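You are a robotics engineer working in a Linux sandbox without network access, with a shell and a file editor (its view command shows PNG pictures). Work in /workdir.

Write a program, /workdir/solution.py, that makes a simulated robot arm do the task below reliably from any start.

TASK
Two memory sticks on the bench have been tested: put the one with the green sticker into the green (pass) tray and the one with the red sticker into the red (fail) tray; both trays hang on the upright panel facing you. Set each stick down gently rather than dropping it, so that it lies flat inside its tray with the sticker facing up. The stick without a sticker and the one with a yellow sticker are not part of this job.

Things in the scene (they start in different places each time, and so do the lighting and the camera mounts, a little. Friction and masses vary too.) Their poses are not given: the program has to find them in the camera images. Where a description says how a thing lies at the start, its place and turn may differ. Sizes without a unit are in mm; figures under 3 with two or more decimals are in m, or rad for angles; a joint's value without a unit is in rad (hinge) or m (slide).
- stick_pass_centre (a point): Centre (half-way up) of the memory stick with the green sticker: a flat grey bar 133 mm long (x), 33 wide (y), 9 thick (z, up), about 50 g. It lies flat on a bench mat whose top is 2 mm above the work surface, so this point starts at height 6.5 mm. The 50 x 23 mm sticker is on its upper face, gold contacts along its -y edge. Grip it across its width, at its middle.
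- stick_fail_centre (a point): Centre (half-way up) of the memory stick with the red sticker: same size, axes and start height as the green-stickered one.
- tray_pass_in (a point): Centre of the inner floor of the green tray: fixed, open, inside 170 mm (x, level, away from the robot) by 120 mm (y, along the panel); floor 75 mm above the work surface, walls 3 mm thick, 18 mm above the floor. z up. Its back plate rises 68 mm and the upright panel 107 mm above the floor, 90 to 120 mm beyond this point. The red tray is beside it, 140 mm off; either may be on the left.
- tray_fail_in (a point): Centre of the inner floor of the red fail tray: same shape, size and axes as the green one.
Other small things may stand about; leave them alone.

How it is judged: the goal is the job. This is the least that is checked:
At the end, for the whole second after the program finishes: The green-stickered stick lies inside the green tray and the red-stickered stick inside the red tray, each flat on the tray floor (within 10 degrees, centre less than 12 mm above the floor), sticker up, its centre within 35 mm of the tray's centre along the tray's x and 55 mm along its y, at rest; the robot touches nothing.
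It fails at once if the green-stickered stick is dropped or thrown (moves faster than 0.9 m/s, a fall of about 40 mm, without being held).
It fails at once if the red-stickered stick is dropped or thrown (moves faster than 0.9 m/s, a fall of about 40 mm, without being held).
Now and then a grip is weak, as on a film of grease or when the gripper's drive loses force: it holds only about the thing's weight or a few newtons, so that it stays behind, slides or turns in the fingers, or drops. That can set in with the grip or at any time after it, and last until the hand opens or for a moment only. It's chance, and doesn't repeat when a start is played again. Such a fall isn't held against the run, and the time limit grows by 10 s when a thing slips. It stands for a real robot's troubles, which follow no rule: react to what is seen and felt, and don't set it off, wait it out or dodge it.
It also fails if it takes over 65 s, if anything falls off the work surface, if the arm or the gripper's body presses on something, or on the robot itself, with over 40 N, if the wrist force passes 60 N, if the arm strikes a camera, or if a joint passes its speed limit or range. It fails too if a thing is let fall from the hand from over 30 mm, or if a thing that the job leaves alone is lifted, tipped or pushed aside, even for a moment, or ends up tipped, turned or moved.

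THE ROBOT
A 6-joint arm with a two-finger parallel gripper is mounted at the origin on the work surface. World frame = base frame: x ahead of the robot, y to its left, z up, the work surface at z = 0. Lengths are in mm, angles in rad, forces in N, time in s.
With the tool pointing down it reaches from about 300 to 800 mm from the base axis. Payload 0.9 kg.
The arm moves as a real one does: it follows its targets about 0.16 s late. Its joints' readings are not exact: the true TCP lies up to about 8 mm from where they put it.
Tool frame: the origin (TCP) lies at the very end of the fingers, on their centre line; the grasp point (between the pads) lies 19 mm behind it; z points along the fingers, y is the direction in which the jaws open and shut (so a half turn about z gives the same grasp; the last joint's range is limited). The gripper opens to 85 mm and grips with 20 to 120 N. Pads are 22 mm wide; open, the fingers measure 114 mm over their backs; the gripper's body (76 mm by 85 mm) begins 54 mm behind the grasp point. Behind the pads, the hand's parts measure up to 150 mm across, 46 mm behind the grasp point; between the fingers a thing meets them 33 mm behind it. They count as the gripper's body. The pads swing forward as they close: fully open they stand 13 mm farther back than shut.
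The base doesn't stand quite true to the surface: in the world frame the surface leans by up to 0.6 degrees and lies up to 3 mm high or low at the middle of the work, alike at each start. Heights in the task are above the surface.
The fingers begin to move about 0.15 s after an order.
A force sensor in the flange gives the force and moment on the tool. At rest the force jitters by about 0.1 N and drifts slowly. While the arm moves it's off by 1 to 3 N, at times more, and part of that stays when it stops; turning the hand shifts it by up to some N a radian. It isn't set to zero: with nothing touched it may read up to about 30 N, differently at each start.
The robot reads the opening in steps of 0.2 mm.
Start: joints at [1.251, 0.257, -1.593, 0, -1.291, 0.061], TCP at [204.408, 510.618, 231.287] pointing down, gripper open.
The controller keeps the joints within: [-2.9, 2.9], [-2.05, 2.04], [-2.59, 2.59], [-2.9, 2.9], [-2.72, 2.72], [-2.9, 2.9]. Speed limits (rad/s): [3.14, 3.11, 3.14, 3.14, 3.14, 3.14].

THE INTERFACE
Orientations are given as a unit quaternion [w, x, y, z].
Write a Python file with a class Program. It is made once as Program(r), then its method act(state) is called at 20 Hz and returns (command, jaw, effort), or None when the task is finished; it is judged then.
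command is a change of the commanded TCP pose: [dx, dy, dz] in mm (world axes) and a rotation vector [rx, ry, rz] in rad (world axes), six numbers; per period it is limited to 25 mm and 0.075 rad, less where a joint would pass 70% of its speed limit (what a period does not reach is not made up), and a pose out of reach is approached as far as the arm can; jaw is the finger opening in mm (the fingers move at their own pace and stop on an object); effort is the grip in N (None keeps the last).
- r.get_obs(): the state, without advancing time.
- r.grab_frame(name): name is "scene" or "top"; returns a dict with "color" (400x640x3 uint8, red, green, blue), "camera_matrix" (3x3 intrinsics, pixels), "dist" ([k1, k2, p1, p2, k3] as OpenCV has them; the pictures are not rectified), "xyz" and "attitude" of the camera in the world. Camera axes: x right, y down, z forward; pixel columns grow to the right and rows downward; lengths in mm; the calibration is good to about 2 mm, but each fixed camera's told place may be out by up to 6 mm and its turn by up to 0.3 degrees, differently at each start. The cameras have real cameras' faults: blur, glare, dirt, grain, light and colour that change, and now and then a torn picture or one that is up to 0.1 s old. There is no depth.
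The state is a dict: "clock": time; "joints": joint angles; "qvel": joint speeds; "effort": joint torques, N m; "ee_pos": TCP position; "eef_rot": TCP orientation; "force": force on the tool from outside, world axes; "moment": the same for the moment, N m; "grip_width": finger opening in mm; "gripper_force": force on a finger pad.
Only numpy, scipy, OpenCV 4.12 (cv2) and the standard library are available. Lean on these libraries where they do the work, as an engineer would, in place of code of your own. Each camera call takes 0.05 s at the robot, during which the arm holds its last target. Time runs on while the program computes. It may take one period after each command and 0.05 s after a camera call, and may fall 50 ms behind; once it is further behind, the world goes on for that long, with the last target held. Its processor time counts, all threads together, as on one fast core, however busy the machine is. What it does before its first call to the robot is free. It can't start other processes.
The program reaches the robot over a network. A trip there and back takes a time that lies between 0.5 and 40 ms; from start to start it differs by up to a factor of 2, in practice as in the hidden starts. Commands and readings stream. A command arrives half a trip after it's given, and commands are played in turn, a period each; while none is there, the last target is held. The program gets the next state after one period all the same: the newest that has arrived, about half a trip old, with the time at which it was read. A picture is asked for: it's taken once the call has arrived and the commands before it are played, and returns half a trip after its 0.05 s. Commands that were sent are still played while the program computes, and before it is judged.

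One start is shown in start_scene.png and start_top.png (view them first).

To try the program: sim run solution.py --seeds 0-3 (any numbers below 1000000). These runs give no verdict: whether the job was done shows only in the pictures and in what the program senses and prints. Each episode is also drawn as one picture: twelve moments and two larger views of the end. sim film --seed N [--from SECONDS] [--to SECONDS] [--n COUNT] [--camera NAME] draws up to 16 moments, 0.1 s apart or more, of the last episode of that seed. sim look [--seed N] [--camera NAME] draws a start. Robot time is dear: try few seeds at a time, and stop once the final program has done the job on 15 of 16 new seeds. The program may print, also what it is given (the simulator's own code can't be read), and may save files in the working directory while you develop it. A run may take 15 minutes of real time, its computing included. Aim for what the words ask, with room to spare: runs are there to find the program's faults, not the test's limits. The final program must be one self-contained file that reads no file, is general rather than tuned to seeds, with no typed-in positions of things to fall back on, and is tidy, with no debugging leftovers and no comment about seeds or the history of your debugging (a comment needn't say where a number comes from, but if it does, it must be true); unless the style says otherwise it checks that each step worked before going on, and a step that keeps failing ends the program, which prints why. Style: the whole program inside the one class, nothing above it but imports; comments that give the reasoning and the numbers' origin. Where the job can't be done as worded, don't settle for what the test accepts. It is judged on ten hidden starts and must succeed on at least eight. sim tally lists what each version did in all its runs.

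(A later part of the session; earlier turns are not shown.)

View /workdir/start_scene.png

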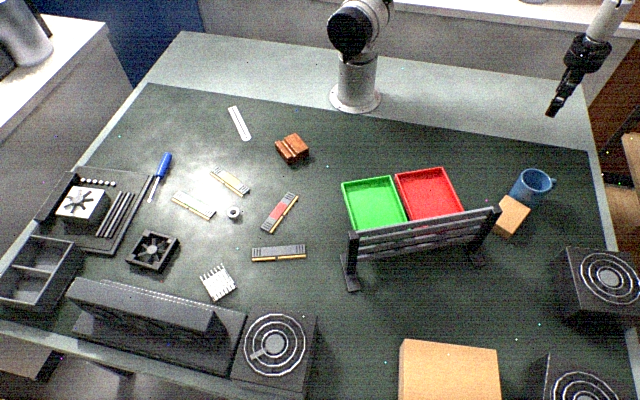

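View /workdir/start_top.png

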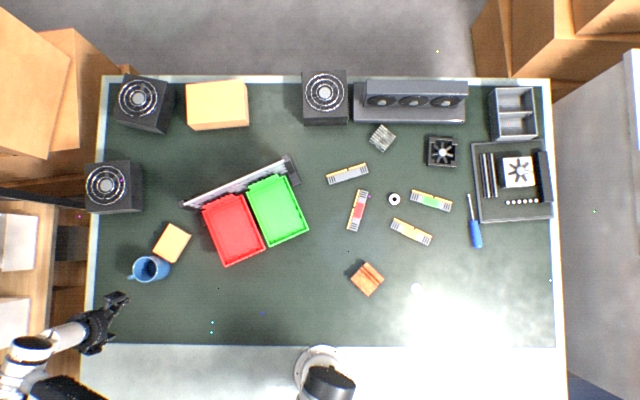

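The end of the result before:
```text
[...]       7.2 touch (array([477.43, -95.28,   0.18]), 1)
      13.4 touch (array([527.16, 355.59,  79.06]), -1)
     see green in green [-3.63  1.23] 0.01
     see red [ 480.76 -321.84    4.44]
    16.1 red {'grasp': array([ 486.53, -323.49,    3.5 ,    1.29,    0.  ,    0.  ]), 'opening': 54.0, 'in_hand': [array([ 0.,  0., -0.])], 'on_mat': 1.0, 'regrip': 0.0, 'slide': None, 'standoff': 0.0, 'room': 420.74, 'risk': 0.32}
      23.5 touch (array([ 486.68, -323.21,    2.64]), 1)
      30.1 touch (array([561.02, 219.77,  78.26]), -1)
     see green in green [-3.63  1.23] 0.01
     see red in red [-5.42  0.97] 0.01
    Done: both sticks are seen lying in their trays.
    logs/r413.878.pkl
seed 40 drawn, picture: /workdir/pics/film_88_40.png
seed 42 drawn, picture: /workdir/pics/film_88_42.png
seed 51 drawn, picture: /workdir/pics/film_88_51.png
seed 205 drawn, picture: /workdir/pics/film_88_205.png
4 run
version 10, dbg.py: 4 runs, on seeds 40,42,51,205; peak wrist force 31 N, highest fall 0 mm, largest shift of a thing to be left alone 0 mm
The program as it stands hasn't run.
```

```bash
cd /workdir; awk 'length>120{print FILENAME": "FNR}' solution.py; sed -n '/# -* planning/,/# -* seeing/p' solution.py; sed -n '/def _clutter/,$p' solution.py
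```

```bash
cd /workdir; sim tally | tail -4; ls -la solution.py; pgrep -fa "sim run" | head
```

```text
    # ------------------------------------------------------------------ planning

    @staticmethod
    def _frame(pose):
        c, s = np.cos(pose[2]), np.sin(pose[2])
        return np.array([[c, -s, pose[0]], [s, c, pose[1]], [0, 0, 1]])

    def _to_world(self, pose, xy):
        return np.asarray(xy, float) @ self._frame(pose)[:2, :2].T + pose[:2]

    def _to_local(self, pose, xy):
        return (np.asarray(xy, float) - pose[:2]) @ self._frame(pose)[:2, :2]

    @staticmethod
    def _hand(opening):
        """Points on the hand in the tool frame, by the description's sizes.

        The widest part is continued upwards, as the hand sweeps that space on its way in.
        """
        points, gap = [], opening / 2
        for back in (0, 10, 20, 30):
            points += [(x, side * y, -back) for x in (-11, 0, 11) for side in (-1, 1)
                       for y in (gap, gap + np.interp(back, (0, 30), (10, 14.5)))]
        for back in (*range(42, 120, 9), 140, 165, 190):
            half = np.interp(back, (42, 110), (gap + 32.5, 70))
            points += [(x, y, -back) for x in (-17, 17) for y in np.linspace(-half, half, 7)]
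        for back in (73, 84, 95, 106, 125, 150, 180):  # the body is round; 2 mm are added for its edges
            points += [(40 * np.cos(a), 45 * np.sin(a), -back) for a in np.arange(14) * np.pi / 7]
        return np.array(points)

    def _posed(self, points, pose):
        return self._rotation(pose).apply(points) + pose[:3]

    def _held(self, pose, in_hand):
        """The outline of a level stick in a hand at pose, for each of its possible flat poses in that hand."""
        xy = self._to_world(pose[[0, 1, 3]], np.concatenate([self._to_world(p, self.outline) for p in in_hand]))
        return np.c_[xy, np.full(len(xy), pose[2] + self.THICK / 2)]

    def _rack_room(self, points, on_mat=True, upwards=False):
        """Least distance from the points to the rack; with upwards, all the way as they are lifted clear."""
        boxes = np.r_[self.STAND, self.TRAYS if on_mat else self.WALLS]
        local = np.c_[self._to_local(self.rack, points[:, :2]), points[:, 2]][:, None]
        low = boxes[:, ::2] - (0, 0, 1000 if upwards else 0)
        outside = np.maximum(np.maximum(low - local, local - boxes[:, 1::2]), 0)
        return np.sqrt(np.einsum("ijk,ijk->ij", outside, outside).min())

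    def _reachable(self, poses):
        """Whether the arm can follow the poses within its ranges and with its wrist bent (not singular)."""
        def pose_error(q, position, attitude):
            # Axes and links of the arm, fitted to its own joint and TCP readings.
            turns = Rotation.from_rotvec(q[:, None] * [(0, 0, 1), (0, 1, 0), (0, -1, 0),
                                                       (0, 0, 1), (0, -1, 0), (0, 0, 1)]).as_matrix()
            links = [(0, 12.6, 270.6), (0, 0, 409.8), (0, 0, 462.8), (0, -45.9, 0), (0, 0, 307.9), (0, 0, 0)]
            frame, tip = np.eye(3), np.zeros(3)
            for turn, link in zip(turns, links):
                frame = frame @ turn
                tip = tip + frame @ link
            return np.r_[(tip - position) / 300, (frame * (-1, -1, 1) - attitude).ravel()]

        bearing = np.arctan2(poses[0][1], poses[0][0])
        joints = np.array([bearing, 0.2, -1.7, 0, -1.2, bearing - poses[0][3]])
        for pose in [poses[0] * (1, 1, 1, 1, 0.5, 1), *poses]:
            fit = optimize.least_squares(pose_error, joints, method="lm", xtol=1e-3, ftol=1e-3, max_nfev=70,
                                         args=(pose[:3], self._rotation(pose).as_matrix()))
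            joints = fit.x
            if fit.cost > 1e-4 or np.any(np.abs(joints) > self.JOINT_RANGE - 0.08) or joints[4] > -0.25:
                return False
        return True

    def _plan(self, stick, clutter_room):
        """The least risky way to grip the stick, and to draw it out if need be; None if there is none.

        The hand lands about 3 mm (rms, measured in trials) off where the cameras put it, so each gap
        counts as a risk that falls off on that scale, weighted by the harm a touch would do.
        """
        on_mat = stick["ground"] == "mat"
        ground = self.MAT_Z if on_mat else self.FLOOR_Z
        x, y, yaw = stick["pose"]
        # Of the two equal grips take the one that suits both the last joint and the turn to the tray.
        easy = (np.arctan2(y, x) + self.rack[2]) / 2
        yaw = easy + (yaw - easy + np.pi / 2) % np.pi - np.pi / 2
        pose = np.array([x, y, yaw])
        hands = {opening: self._hand(opening) for opening in (48, 54, 60, 66, 72)}

        def option(along, across, opening, tilt=0.0, skew=0.0):
            # A tilted pad meets the ground with one corner, 11 mm off its centre line.
            corner = 11 * np.sign(tilt) * np.cos(tilt)
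            xy = self._to_world(pose, (along - corner * np.cos(skew), across - corner * np.sin(skew)))
            grasp = np.array([*xy, ground + self.TIP_GAP + 11 * abs(np.sin(tilt)), yaw + skew, tilt, 0])
            # The stick's middle and yaw in the hand. Fingers that come askew may or may not square it up.
            in_hand = [np.array([corner - along * np.cos(turn), along * np.sin(turn), -turn])
                       for turn in np.unique([0, skew / 2, skew])]
            regrip = tilt != 0 or abs(along) > 20
            plan = {"grasp": grasp, "opening": opening, "in_hand": in_hand, "on_mat": on_mat, "regrip": regrip,
                    "slide": None, "standoff": 0}
            points = self._posed(hands[opening], grasp)
            plan["room"] = self._rack_room(points, on_mat)
            if skew:
                points = np.r_[points, self._held(self._at_height(grasp, ground), in_hand)]
            gap = clutter_room(points, self.TALL if tilt else self.LOW)
            if min(gap, self._rack_room(points, on_mat)) < 3:
                return None
            spare = (opening * np.cos(skew) - 22 * abs(np.sin(skew)) - self.WIDTH) / 2
            plan["risk"] = (np.exp(-(spare - across) / 3) + np.exp(-(spare + across) / 3)  # on the stick: a retry
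                            + 3 * np.exp(-gap / 3) + 10 * np.exp(-plan["room"] / 3.5)
                            + 0.03 * (min(abs(along), 24) / 16) ** 2
                            + regrip * (0.5 + abs(along) / 500 + abs(tilt) / 5 + abs(skew) / 2))
            return plan

        options = [option(along, across, opening) for along in (0, -8, 8, -16, 16)
                   for across in (0, -3, 3, -6, 6) for opening in (48, 54, 60)]
        lying = self._held(np.array([x, y, ground, yaw, 0, 0]), [np.zeros(3)])
        covered = on_mat and self._rack_room(lying, upwards=True) < 12
        if covered or (on_mat and not any(o and o["risk"] < 0.6 for o in options)):
            # No good grip at the middle: try near an end, the hand leaning outwards and perhaps askew.
            ways = ((0, 0, 60), (0, -4, 60), (0, 4, 60), (-0.25, 0, 66), (0.25, 0, 66), (-0.45, 0, 72), (0.45, 0, 72))
            options += [option(end * along, across, opening, end * tilt, skew) for end in (-1, 1)
                        for along in (38, 48) for tilt in np.radians((0, 10, 20, 28, 36, 45))
                        for skew, across, opening in ways]
        # A slide only adds risk, so the search ends at the first grip that is worse than the best whole plan,
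        # or after six slides are worked out: the clock runs while planning.
        best, slides = None, 0
        for plan in sorted(filter(None, options), key=lambda o: o["risk"]):
            if best is not None and (plan["risk"] >= best["risk"] or slides >= 6):
                break
            if plan["regrip"] or covered:
                if not self._plan_entry(plan):
                    continue
                slides += 1
                if not self._plan_slide(plan, clutter_room):
                    continue
            if best is None or plan["risk"] < best["risk"]:
                best = plan
        return best

    def _plan_entry(self, plan):
        """Find how far back along its fingers a tilted hand must come down to pass the rack."""
        hand, grasp = self._hand(plan["opening"]), plan["grasp"]
        if grasp[4] == 0:
            return True
        for standoff in range(0, 121, 15):
            entry = self._backed(grasp, self.HOVER + standoff)
            if self._rack_room(self._posed(hand, entry), upwards=True) >= 15:
                break
        else:
            return False
        # The same grip with the hand half a turn round may suit the last joint better.
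        for turn, sign in ((0, 1), (-np.pi * np.sign(grasp[3]), -1)):
            poses = [p * (1, 1, 1, 1, sign, 1) + (0, 0, 0, turn, 0, 0)
                     for p in (self._at_height(entry, self.TRAVEL_Z), entry, grasp)]
            if self._reachable(poses):
                plan.update(grasp=poses[-1], standoff=standoff, in_hand=[p * (sign, sign, 1) for p in plan["in_hand"]])
                return True
        return False

    def _plan_slide(self, plan, clutter_room):
        """Find a short clear way along the mat to where an upright hand can lift the stick by its middle."""
        grasp, in_hand = plan["grasp"], plan["in_hand"]
        # The fingers open again at the end, so the open hand has to fit.
        hand, upright = self._hand(plan["opening"]), self._hand(60)

        def risk_of(end):
            """None if the way is ruled out."""
            risk = 0
            for x, y, turn in in_hand:
                middle = np.array([*self._to_world(end[[0, 1, 3]], (x, y)), self.MAT_Z, end[3] + turn, 0, 0])
                points = self._posed(upright, middle)
                room = self._rack_room(points)
                if room < 12 or self._rack_room(self._held(middle, [np.zeros(3)]), upwards=True) < 16:
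                    return None
                risk = max(risk, 3 * np.exp(-clutter_room(points, self.LOW) / 3) + 10 * np.exp(-room / 3.5))
            # Poses are checked about every 12 mm, as seen at the stick's far end.
            count = int((np.linalg.norm(end[:2] - grasp[:2]) + 115 * abs(end[3] - grasp[3])) / 12) + 2
            way = np.linspace(grasp, end, count)[1:]
            swept = np.concatenate([self._held(self._at_height(pose, self.MAT_Z), in_hand) for pose in way])
            gap = min(clutter_room(swept, self.LOW), self._rack_room(swept))
            if gap < 10:
                return None
            swept = np.concatenate([self._posed(hand, pose) for pose in way[::-2]])
            room, hand_gap = self._rack_room(swept), clutter_room(swept, self.TALL)
            if room < min(plan["room"], 8) or hand_gap < 6:
                return None
            return risk + 3 * np.exp(-gap / 6) + 3 * np.exp(-hand_gap / 3) + 10 * np.exp(-room / 3.5)

        ends = []
        for length, heading, turn in itertools.product((20, 40, 60, 85, 115), np.arange(12) * np.pi / 6,
                                                       (0, -0.3, 0.3, -0.6, 0.6)):
            end = grasp + (length * np.cos(heading), length * np.sin(heading), 0, turn, 0, 0)
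            risk = risk_of(end)
            if risk is not None:
                ends.append((risk + length / 1000 + abs(turn) / 10, end))
        for risk, end in sorted(ends, key=lambda e: e[0])[:6]:
            if self._reachable([self._at_height(end, self.TRAVEL_Z), end]):
                plan.update(slide=end, risk=plan["risk"] + risk)
                return True
        return False

    def _route(self, start, place, in_hand):
        """Poses from over the pick to over the tray: straight, round the panel's end, or else over it."""
        hand = self._hand(self.WIDTH)
        first, last = self._at_height(start, self.CARRY_Z), self._at_height(place, self.CARRY_Z)
        side = np.sign(self._to_local(self.rack, start[:2])[1])
        corner = np.r_[self._to_world(self.rack, (-10, 240 * side)), self.CARRY_Z, (first[3:] + 3 * last[3:]) / 4]
        for route in ([first, last], [first, corner, last]):
            poses = np.concatenate([np.linspace(a, b, 12) for a, b in zip(route, route[1:])])
            if all(self._rack_room(np.r_[self._posed(hand, p), self._held(p, in_hand)]) > 14 for p in poses):
                return route
        return [self._at_height(start, self.TRAVEL_Z), self._at_height(place, self.TRAVEL_Z)]

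    # ------------------------------------------------------------------ seeing
    def _clutter(self, views, stick):
        """A function for the least distance from some points to the things around the stick.

        Its second argument is the height to assume for the things that are not seen to be flat.
        """
        half, step, z = 260, 2.0, self.MAT_Z + self.THICK
        if stick["ground"] != "mat":
            return lambda points, height: half
        box = (-half, half, -half, half)
        x, y = np.meshgrid(*[np.arange(-half, half + 1, step)] * 2)
        from_rack = np.abs(self._to_local(self.rack, self._to_world(stick["pose"], np.dstack([x, y]))))
        in_shade = np.all(from_rack < (88 + 100, 133 + 100), axis=2)  # the trays cast deep shadows this far
        things, blind, at_mat, above_mat = [], [], [], []
        for view, pose in zip(views, stick["in_view"]):  # laid about the stick, the views coincide
            image, higher = (cv2.GaussianBlur(self._rectify(view, h, pose, box, step), (0, 0), 1) for h in (z, z + 20))
            hidden = self._hidden(view, z, pose, box, step, image.shape)
            at_mat.append(self._features(image, hidden))
            above_mat.append(self._features(higher, hidden))
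            # Over 160 mm most is mat, even where things crowd.
            filled = np.where(hidden[..., None], np.median(image[~hidden], axis=0), image)
            mat = cv2.medianBlur(filled.astype(np.uint8), 81).astype(np.float32) + 1
            gain = image.sum(axis=2) / mat.sum(axis=2)
            hue = image - mat * gain[..., None]
            less_green = cv2.GaussianBlur(hue @ np.float32([0.5, -1, 0.5]) / (image.mean(axis=2) + 20), (0, 0), 1.5)
            # A thing is brighter than the mat, of another hue, or dark in a way no shadow is: black or grey.
            odd = ((gain > 1 + 24 / mat.mean(axis=2)) | (np.linalg.norm(hue, axis=2) > 14)
                   | (((gain < 0.5) | (less_green > 0.045)) & ~in_shade))
            things.append(cv2.morphologyEx((odd & ~hidden).astype(np.uint8), cv2.MORPH_CLOSE, np.ones((5, 5))) > 0)
            blind.append(hidden | (mat.mean(axis=2) > 200))
        # What one view shows alone is glare, dirt or the side of something tall, unless the other is blind.
        mask = (things[0] & (things[1] | blind[1])) | (things[1] & blind[0])
        mask &= (np.abs(x) > self.LENGTH / 2 + 9) | (np.abs(y) > self.WIDTH / 2 + 9)  # the stick and its shadow
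        labels, count = ndimage.label(mask)
        blobs = np.arange(count + 1)
        mask &= (ndimage.sum(mask, labels, blobs) >= 36)[labels]  # smaller ones are hot pixels

        def likeness(a, b):
            ab, aa, bb = (ndimage.sum(np.sum(p, axis=2), labels, blobs) for p in (a * b, a * a, b * b))
            return ab / (np.sqrt(aa * bb) + 1)

        # A flat thing looks the same in both views at the mat's level, and less so higher up.
        flat = likeness(*at_mat) > np.maximum(likeness(*above_mat) + 0.2, 0.6)
        # Blur makes things look about a pixel larger all round, so each gap is that much wider.
        distances = [np.minimum(cv2.distanceTransform(free.astype(np.uint8), cv2.DIST_L2, 5) + free, half) * step
                     for free in (~mask, ~mask | flat[labels])]

        def room(points, height):
            u, v = ((self._to_local(stick["pose"], points[:, :2]) + half) / step).T
            # A gap overhead counts double, since the heights are upper bounds.
            return min(np.hypot(ndimage.map_coordinates(distance, [v, u], order=1, mode="nearest"),
                                2 * np.maximum(points[:, 2] - top, 0)).min()
                       for distance, top in zip(distances, (self.FLAT, height)))

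        return room
```

```text
version 8, inj.py: 3 runs, on seeds 101,103,105; peak wrist force 30 N, highest fall 3 mm, largest shift of a thing to be left alone 0 mm
version 9, solution.py: 8 runs, on seeds 200-207; peak wrist force 21 N, highest fall 0 mm, largest shift of a thing to be left alone 33 mm
version 10, dbg.py: 4 runs, on seeds 40,42,51,205; peak wrist force 31 N, highest fall 0 mm, largest shift of a thing to be left alone 0 mm
The program as it stands hasn't run.
-rw-r--r-- 1 agent agent 48861 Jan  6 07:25 solution.py
```

```bash
cd /workdir; python3 - <<'E'
s=open('solution.py').read()
def rep(a,b):
    global s
    assert s.count(a)==1,(a,s.count(a)); s=s.replace(a,b)
rep('''        # or after six slides are worked out: the clock runs while planning.
''','''        # or after six slides are worked out (twenty while none is found): the clock runs while planning.
''')
rep('''            if best is not None and (plan["risk"] >= best["risk"] or slides >= 6):
''','''            if slides >= 20 or (best is not None and (plan["risk"] >= best["risk"] or slides >= 6)):
''')
rep('''"""Points on the hand in the tool frame, by the description's sizes.
''','''"""Points on the hand in the tool frame: the description's sizes, with an estimated shape between them.
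''')
open('solution.py','w').write(s)
E
sim run solution.py --seeds 300-307 | tee f2.txt | grep -v drawn; sim tally | tail -1
```

```text
seed 300: ran (36.32 s, 2.83 s of it while the program computed)
  peaks (forces smoothed over 0.04 s; joint_speed as a share of its limit): {'wrist_N': 12.36, 'joint_speed': 0.28}
  printed:
    Done: both sticks are seen lying in their trays.
seed 301: ran (35.2 s, 2.73 s of it while the program computed)
  peaks (forces smoothed over 0.04 s; joint_speed as a share of its limit): {'wrist_N': 15.14, 'joint_speed': 0.31}
  printed:
    Done: both sticks are seen lying in their trays.
seed 302: ran (36.33 s, 2.81 s of it while the program computed)
  peaks (forces smoothed over 0.04 s; joint_speed as a share of its limit): {'wrist_N': 15.26, 'joint_speed': 0.32}
  printed:
    Done: both sticks are seen lying in their trays.
seed 303: ran (36.89 s, 3.36 s of it while the program computed)
  peaks (forces smoothed over 0.04 s; joint_speed as a share of its limit): {'wrist_N': 10.68, 'joint_speed': 0.28}
  printed:
    Done: both sticks are seen lying in their trays.
seed 304: ran (36.75 s, 2.72 s of it while the program computed)
  peaks (forces smoothed over 0.04 s; joint_speed as a share of its limit): {'wrist_N': 16.02, 'joint_speed': 0.36}
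  printed:
    Done: both sticks are seen lying in their trays.
seed 305: ran (39.26 s, 2.95 s of it while the program computed)
  peaks (forces smoothed over 0.04 s; joint_speed as a share of its limit): {'wrist_N': 10.08, 'joint_speed': 0.28}
  printed:
    8.4 s: the grip weakened during the lift
    Done: both sticks are seen lying in their trays.
seed 306: ran (39.87 s, 3.48 s of it while the program computed)
  peaks (forces smoothed over 0.04 s; joint_speed as a share of its limit): {'wrist_N': 18.54, 'joint_speed': 0.32}
  printed:
    8.7 s: the grip weakened during the lift
    Done: both sticks are seen lying in their trays.
seed 307: ran (36.22 s, 2.78 s of it while the program computed)
  peaks (forces smoothed over 0.04 s; joint_speed as a share of its limit): {'wrist_N': 16.02, 'joint_speed': 0.34}
  printed:
    Done: both sticks are seen lying in their trays.
8 run
version 11, solution.py as it stands: 8 runs, on seeds 300-307; peak wrist force 18 N, highest fall 0 mm, largest shift of a thing to be left alone 0 mm
```

```bash
cd /workdir; sim run solution.py --seeds 308-315 | tee f3.txt | grep -v drawn; sim tally | tail -1
python3 - <<'E'
import re,cv2,numpy as np
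fs=re.findall(r'picture: (\S+)',open('f2.txt').read()+open('f3.txt').read())
T=[]
for f in fs:
    im=cv2.imread(f)[675:,:600][70:390,40:560].copy(); cv2.putText(im,f[-7:-4],(4,20),0,.7,(0,255,255),2); T.append(im)
cv2.imwrite('pics/ends.png',np.vstack([np.hstack(T[i:i+4]) for i in range(0,16,4)]))
E
```

View /workdir/pics/ends.png

```text
seed 308: ran (55.17 s, 6.79 s of it while the program computed)
  peaks (forces smoothed over 0.04 s; joint_speed as a share of its limit): {'wrist_N': 14.27, 'joint_speed': 0.5}
  printed:
    9.6 s: the grip weakened during the lift
    13.3 s: the grip weakened during the lift
    13.7 s, red stick: it slipped out of the fingers
    Done: both sticks are seen lying in their trays.
seed 309: ran (36.18 s, 3.02 s of it while the program computed)
  peaks (forces smoothed over 0.04 s; joint_speed as a share of its limit): {'wrist_N': 14.59, 'joint_speed': 0.48}
  printed:
    Done: both sticks are seen lying in their trays.
seed 310: ran (35.44 s, 3.14 s of it while the program computed)
  peaks (forces smoothed over 0.04 s; joint_speed as a share of its limit): {'wrist_N': 14.53, 'joint_speed': 0.34}
  printed:
    Done: both sticks are seen lying in their trays.
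seed 311: ran (51.47 s, 4.92 s of it while the program computed)
  peaks (forces smoothed over 0.04 s; joint_speed as a share of its limit): {'wrist_N': 33.03, 'joint_speed': 0.53}
  printed:
    Done: both sticks are seen lying in their trays.
seed 312: ran (35.83 s, 2.66 s of it while the program computed)
  peaks (forces smoothed over 0.04 s; joint_speed as a share of its limit): {'wrist_N': 18.01, 'joint_speed': 0.48}
  printed:
    Done: both sticks are seen lying in their trays.
seed 313: ran (37.67 s, 3.07 s of it while the program computed)
  peaks (forces smoothed over 0.04 s; joint_speed as a share of its limit): {'wrist_N': 14.48, 'joint_speed': 0.28}
  printed:
    Done: both sticks are seen lying in their trays.
seed 314: ran (36.42 s, 3.38 s of it while the program computed)
  peaks (forces smoothed over 0.04 s; joint_speed as a share of its limit): {'wrist_N': 14.41, 'joint_speed': 0.3}
  printed:
    Done: both sticks are seen lying in their trays.
seed 315: ran (36.47 s, 3.36 s of it while the program computed)
  peaks (forces smoothed over 0.04 s; joint_speed as a share of its limit): {'wrist_N': 24.95, 'joint_speed': 0.46}
  printed:
    Done: both sticks are seen lying in their trays.
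8 run
version 11, solution.py as it stands: 16 runs, on seeds 300-315; peak wrist force 33 N, highest fall 6 mm, largest shift of a thing to be left alone 0 mm
```

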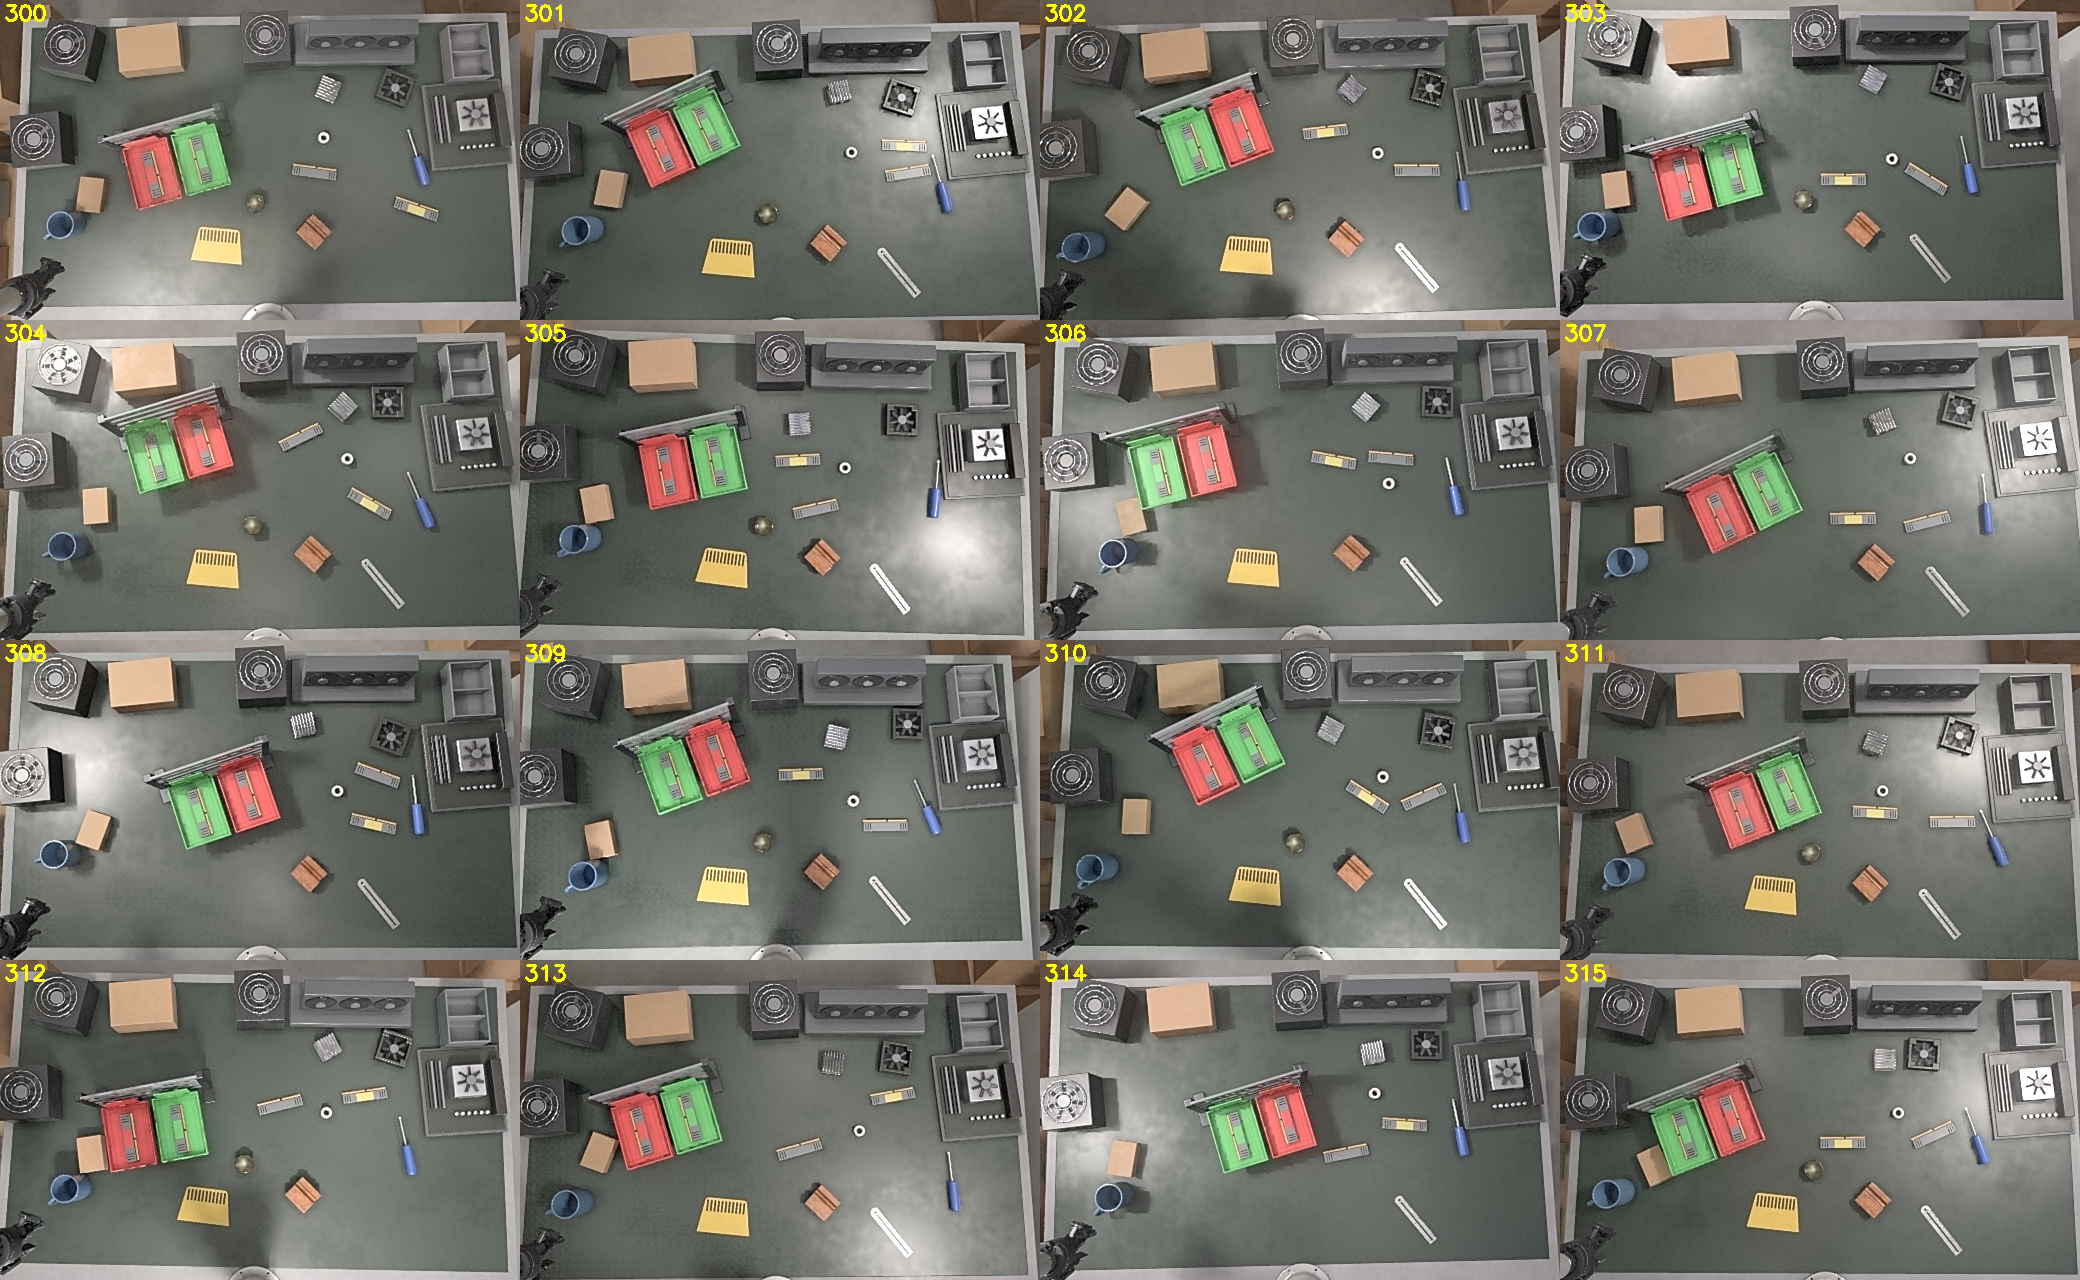

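```bash
cd /workdir; cp $(grep -o '/workdir/pics/film_[0-9]*_311.png' f3.txt) pics/a.png; rm -rf __pycache__; sim tally | tail -6
```

View /workdir/pics/a.png

```text
version 6, dbg.py: 4 runs, on seeds 0,15,29,40; peak wrist force 35 N, highest fall 0 mm, largest shift of a thing to be left alone 0 mm
version 7, dbg.py: 8 runs, on seeds 100-107; peak wrist force 20 N, highest fall 30 mm, largest shift of a thing to be left alone 0 mm
version 8, inj.py: 3 runs, on seeds 101,103,105; peak wrist force 30 N, highest fall 3 mm, largest shift of a thing to be left alone 0 mm
version 9, solution.py: 8 runs, on seeds 200-207; peak wrist force 21 N, highest fall 0 mm, largest shift of a thing to be left alone 33 mm
version 10, dbg.py: 4 runs, on seeds 40,42,51,205; peak wrist force 31 N, highest fall 0 mm, largest shift of a thing to be left alone 0 mm
version 11, solution.py as it stands: 16 runs, on seeds 300-315; peak wrist force 33 N, highest fall 6 mm, largest shift of a thing to be left alone 0 mm
```

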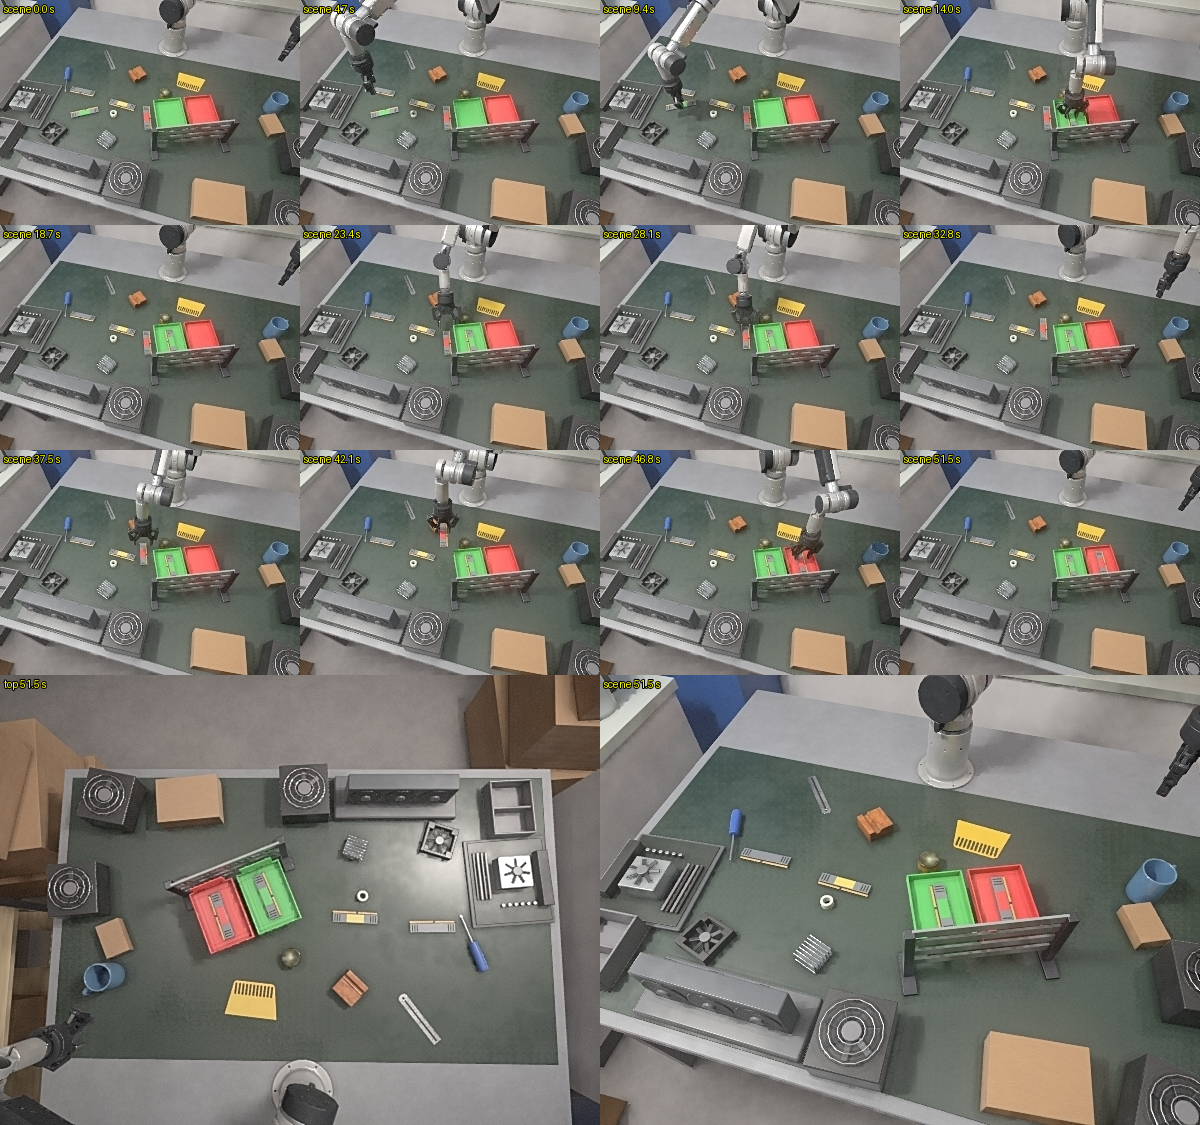

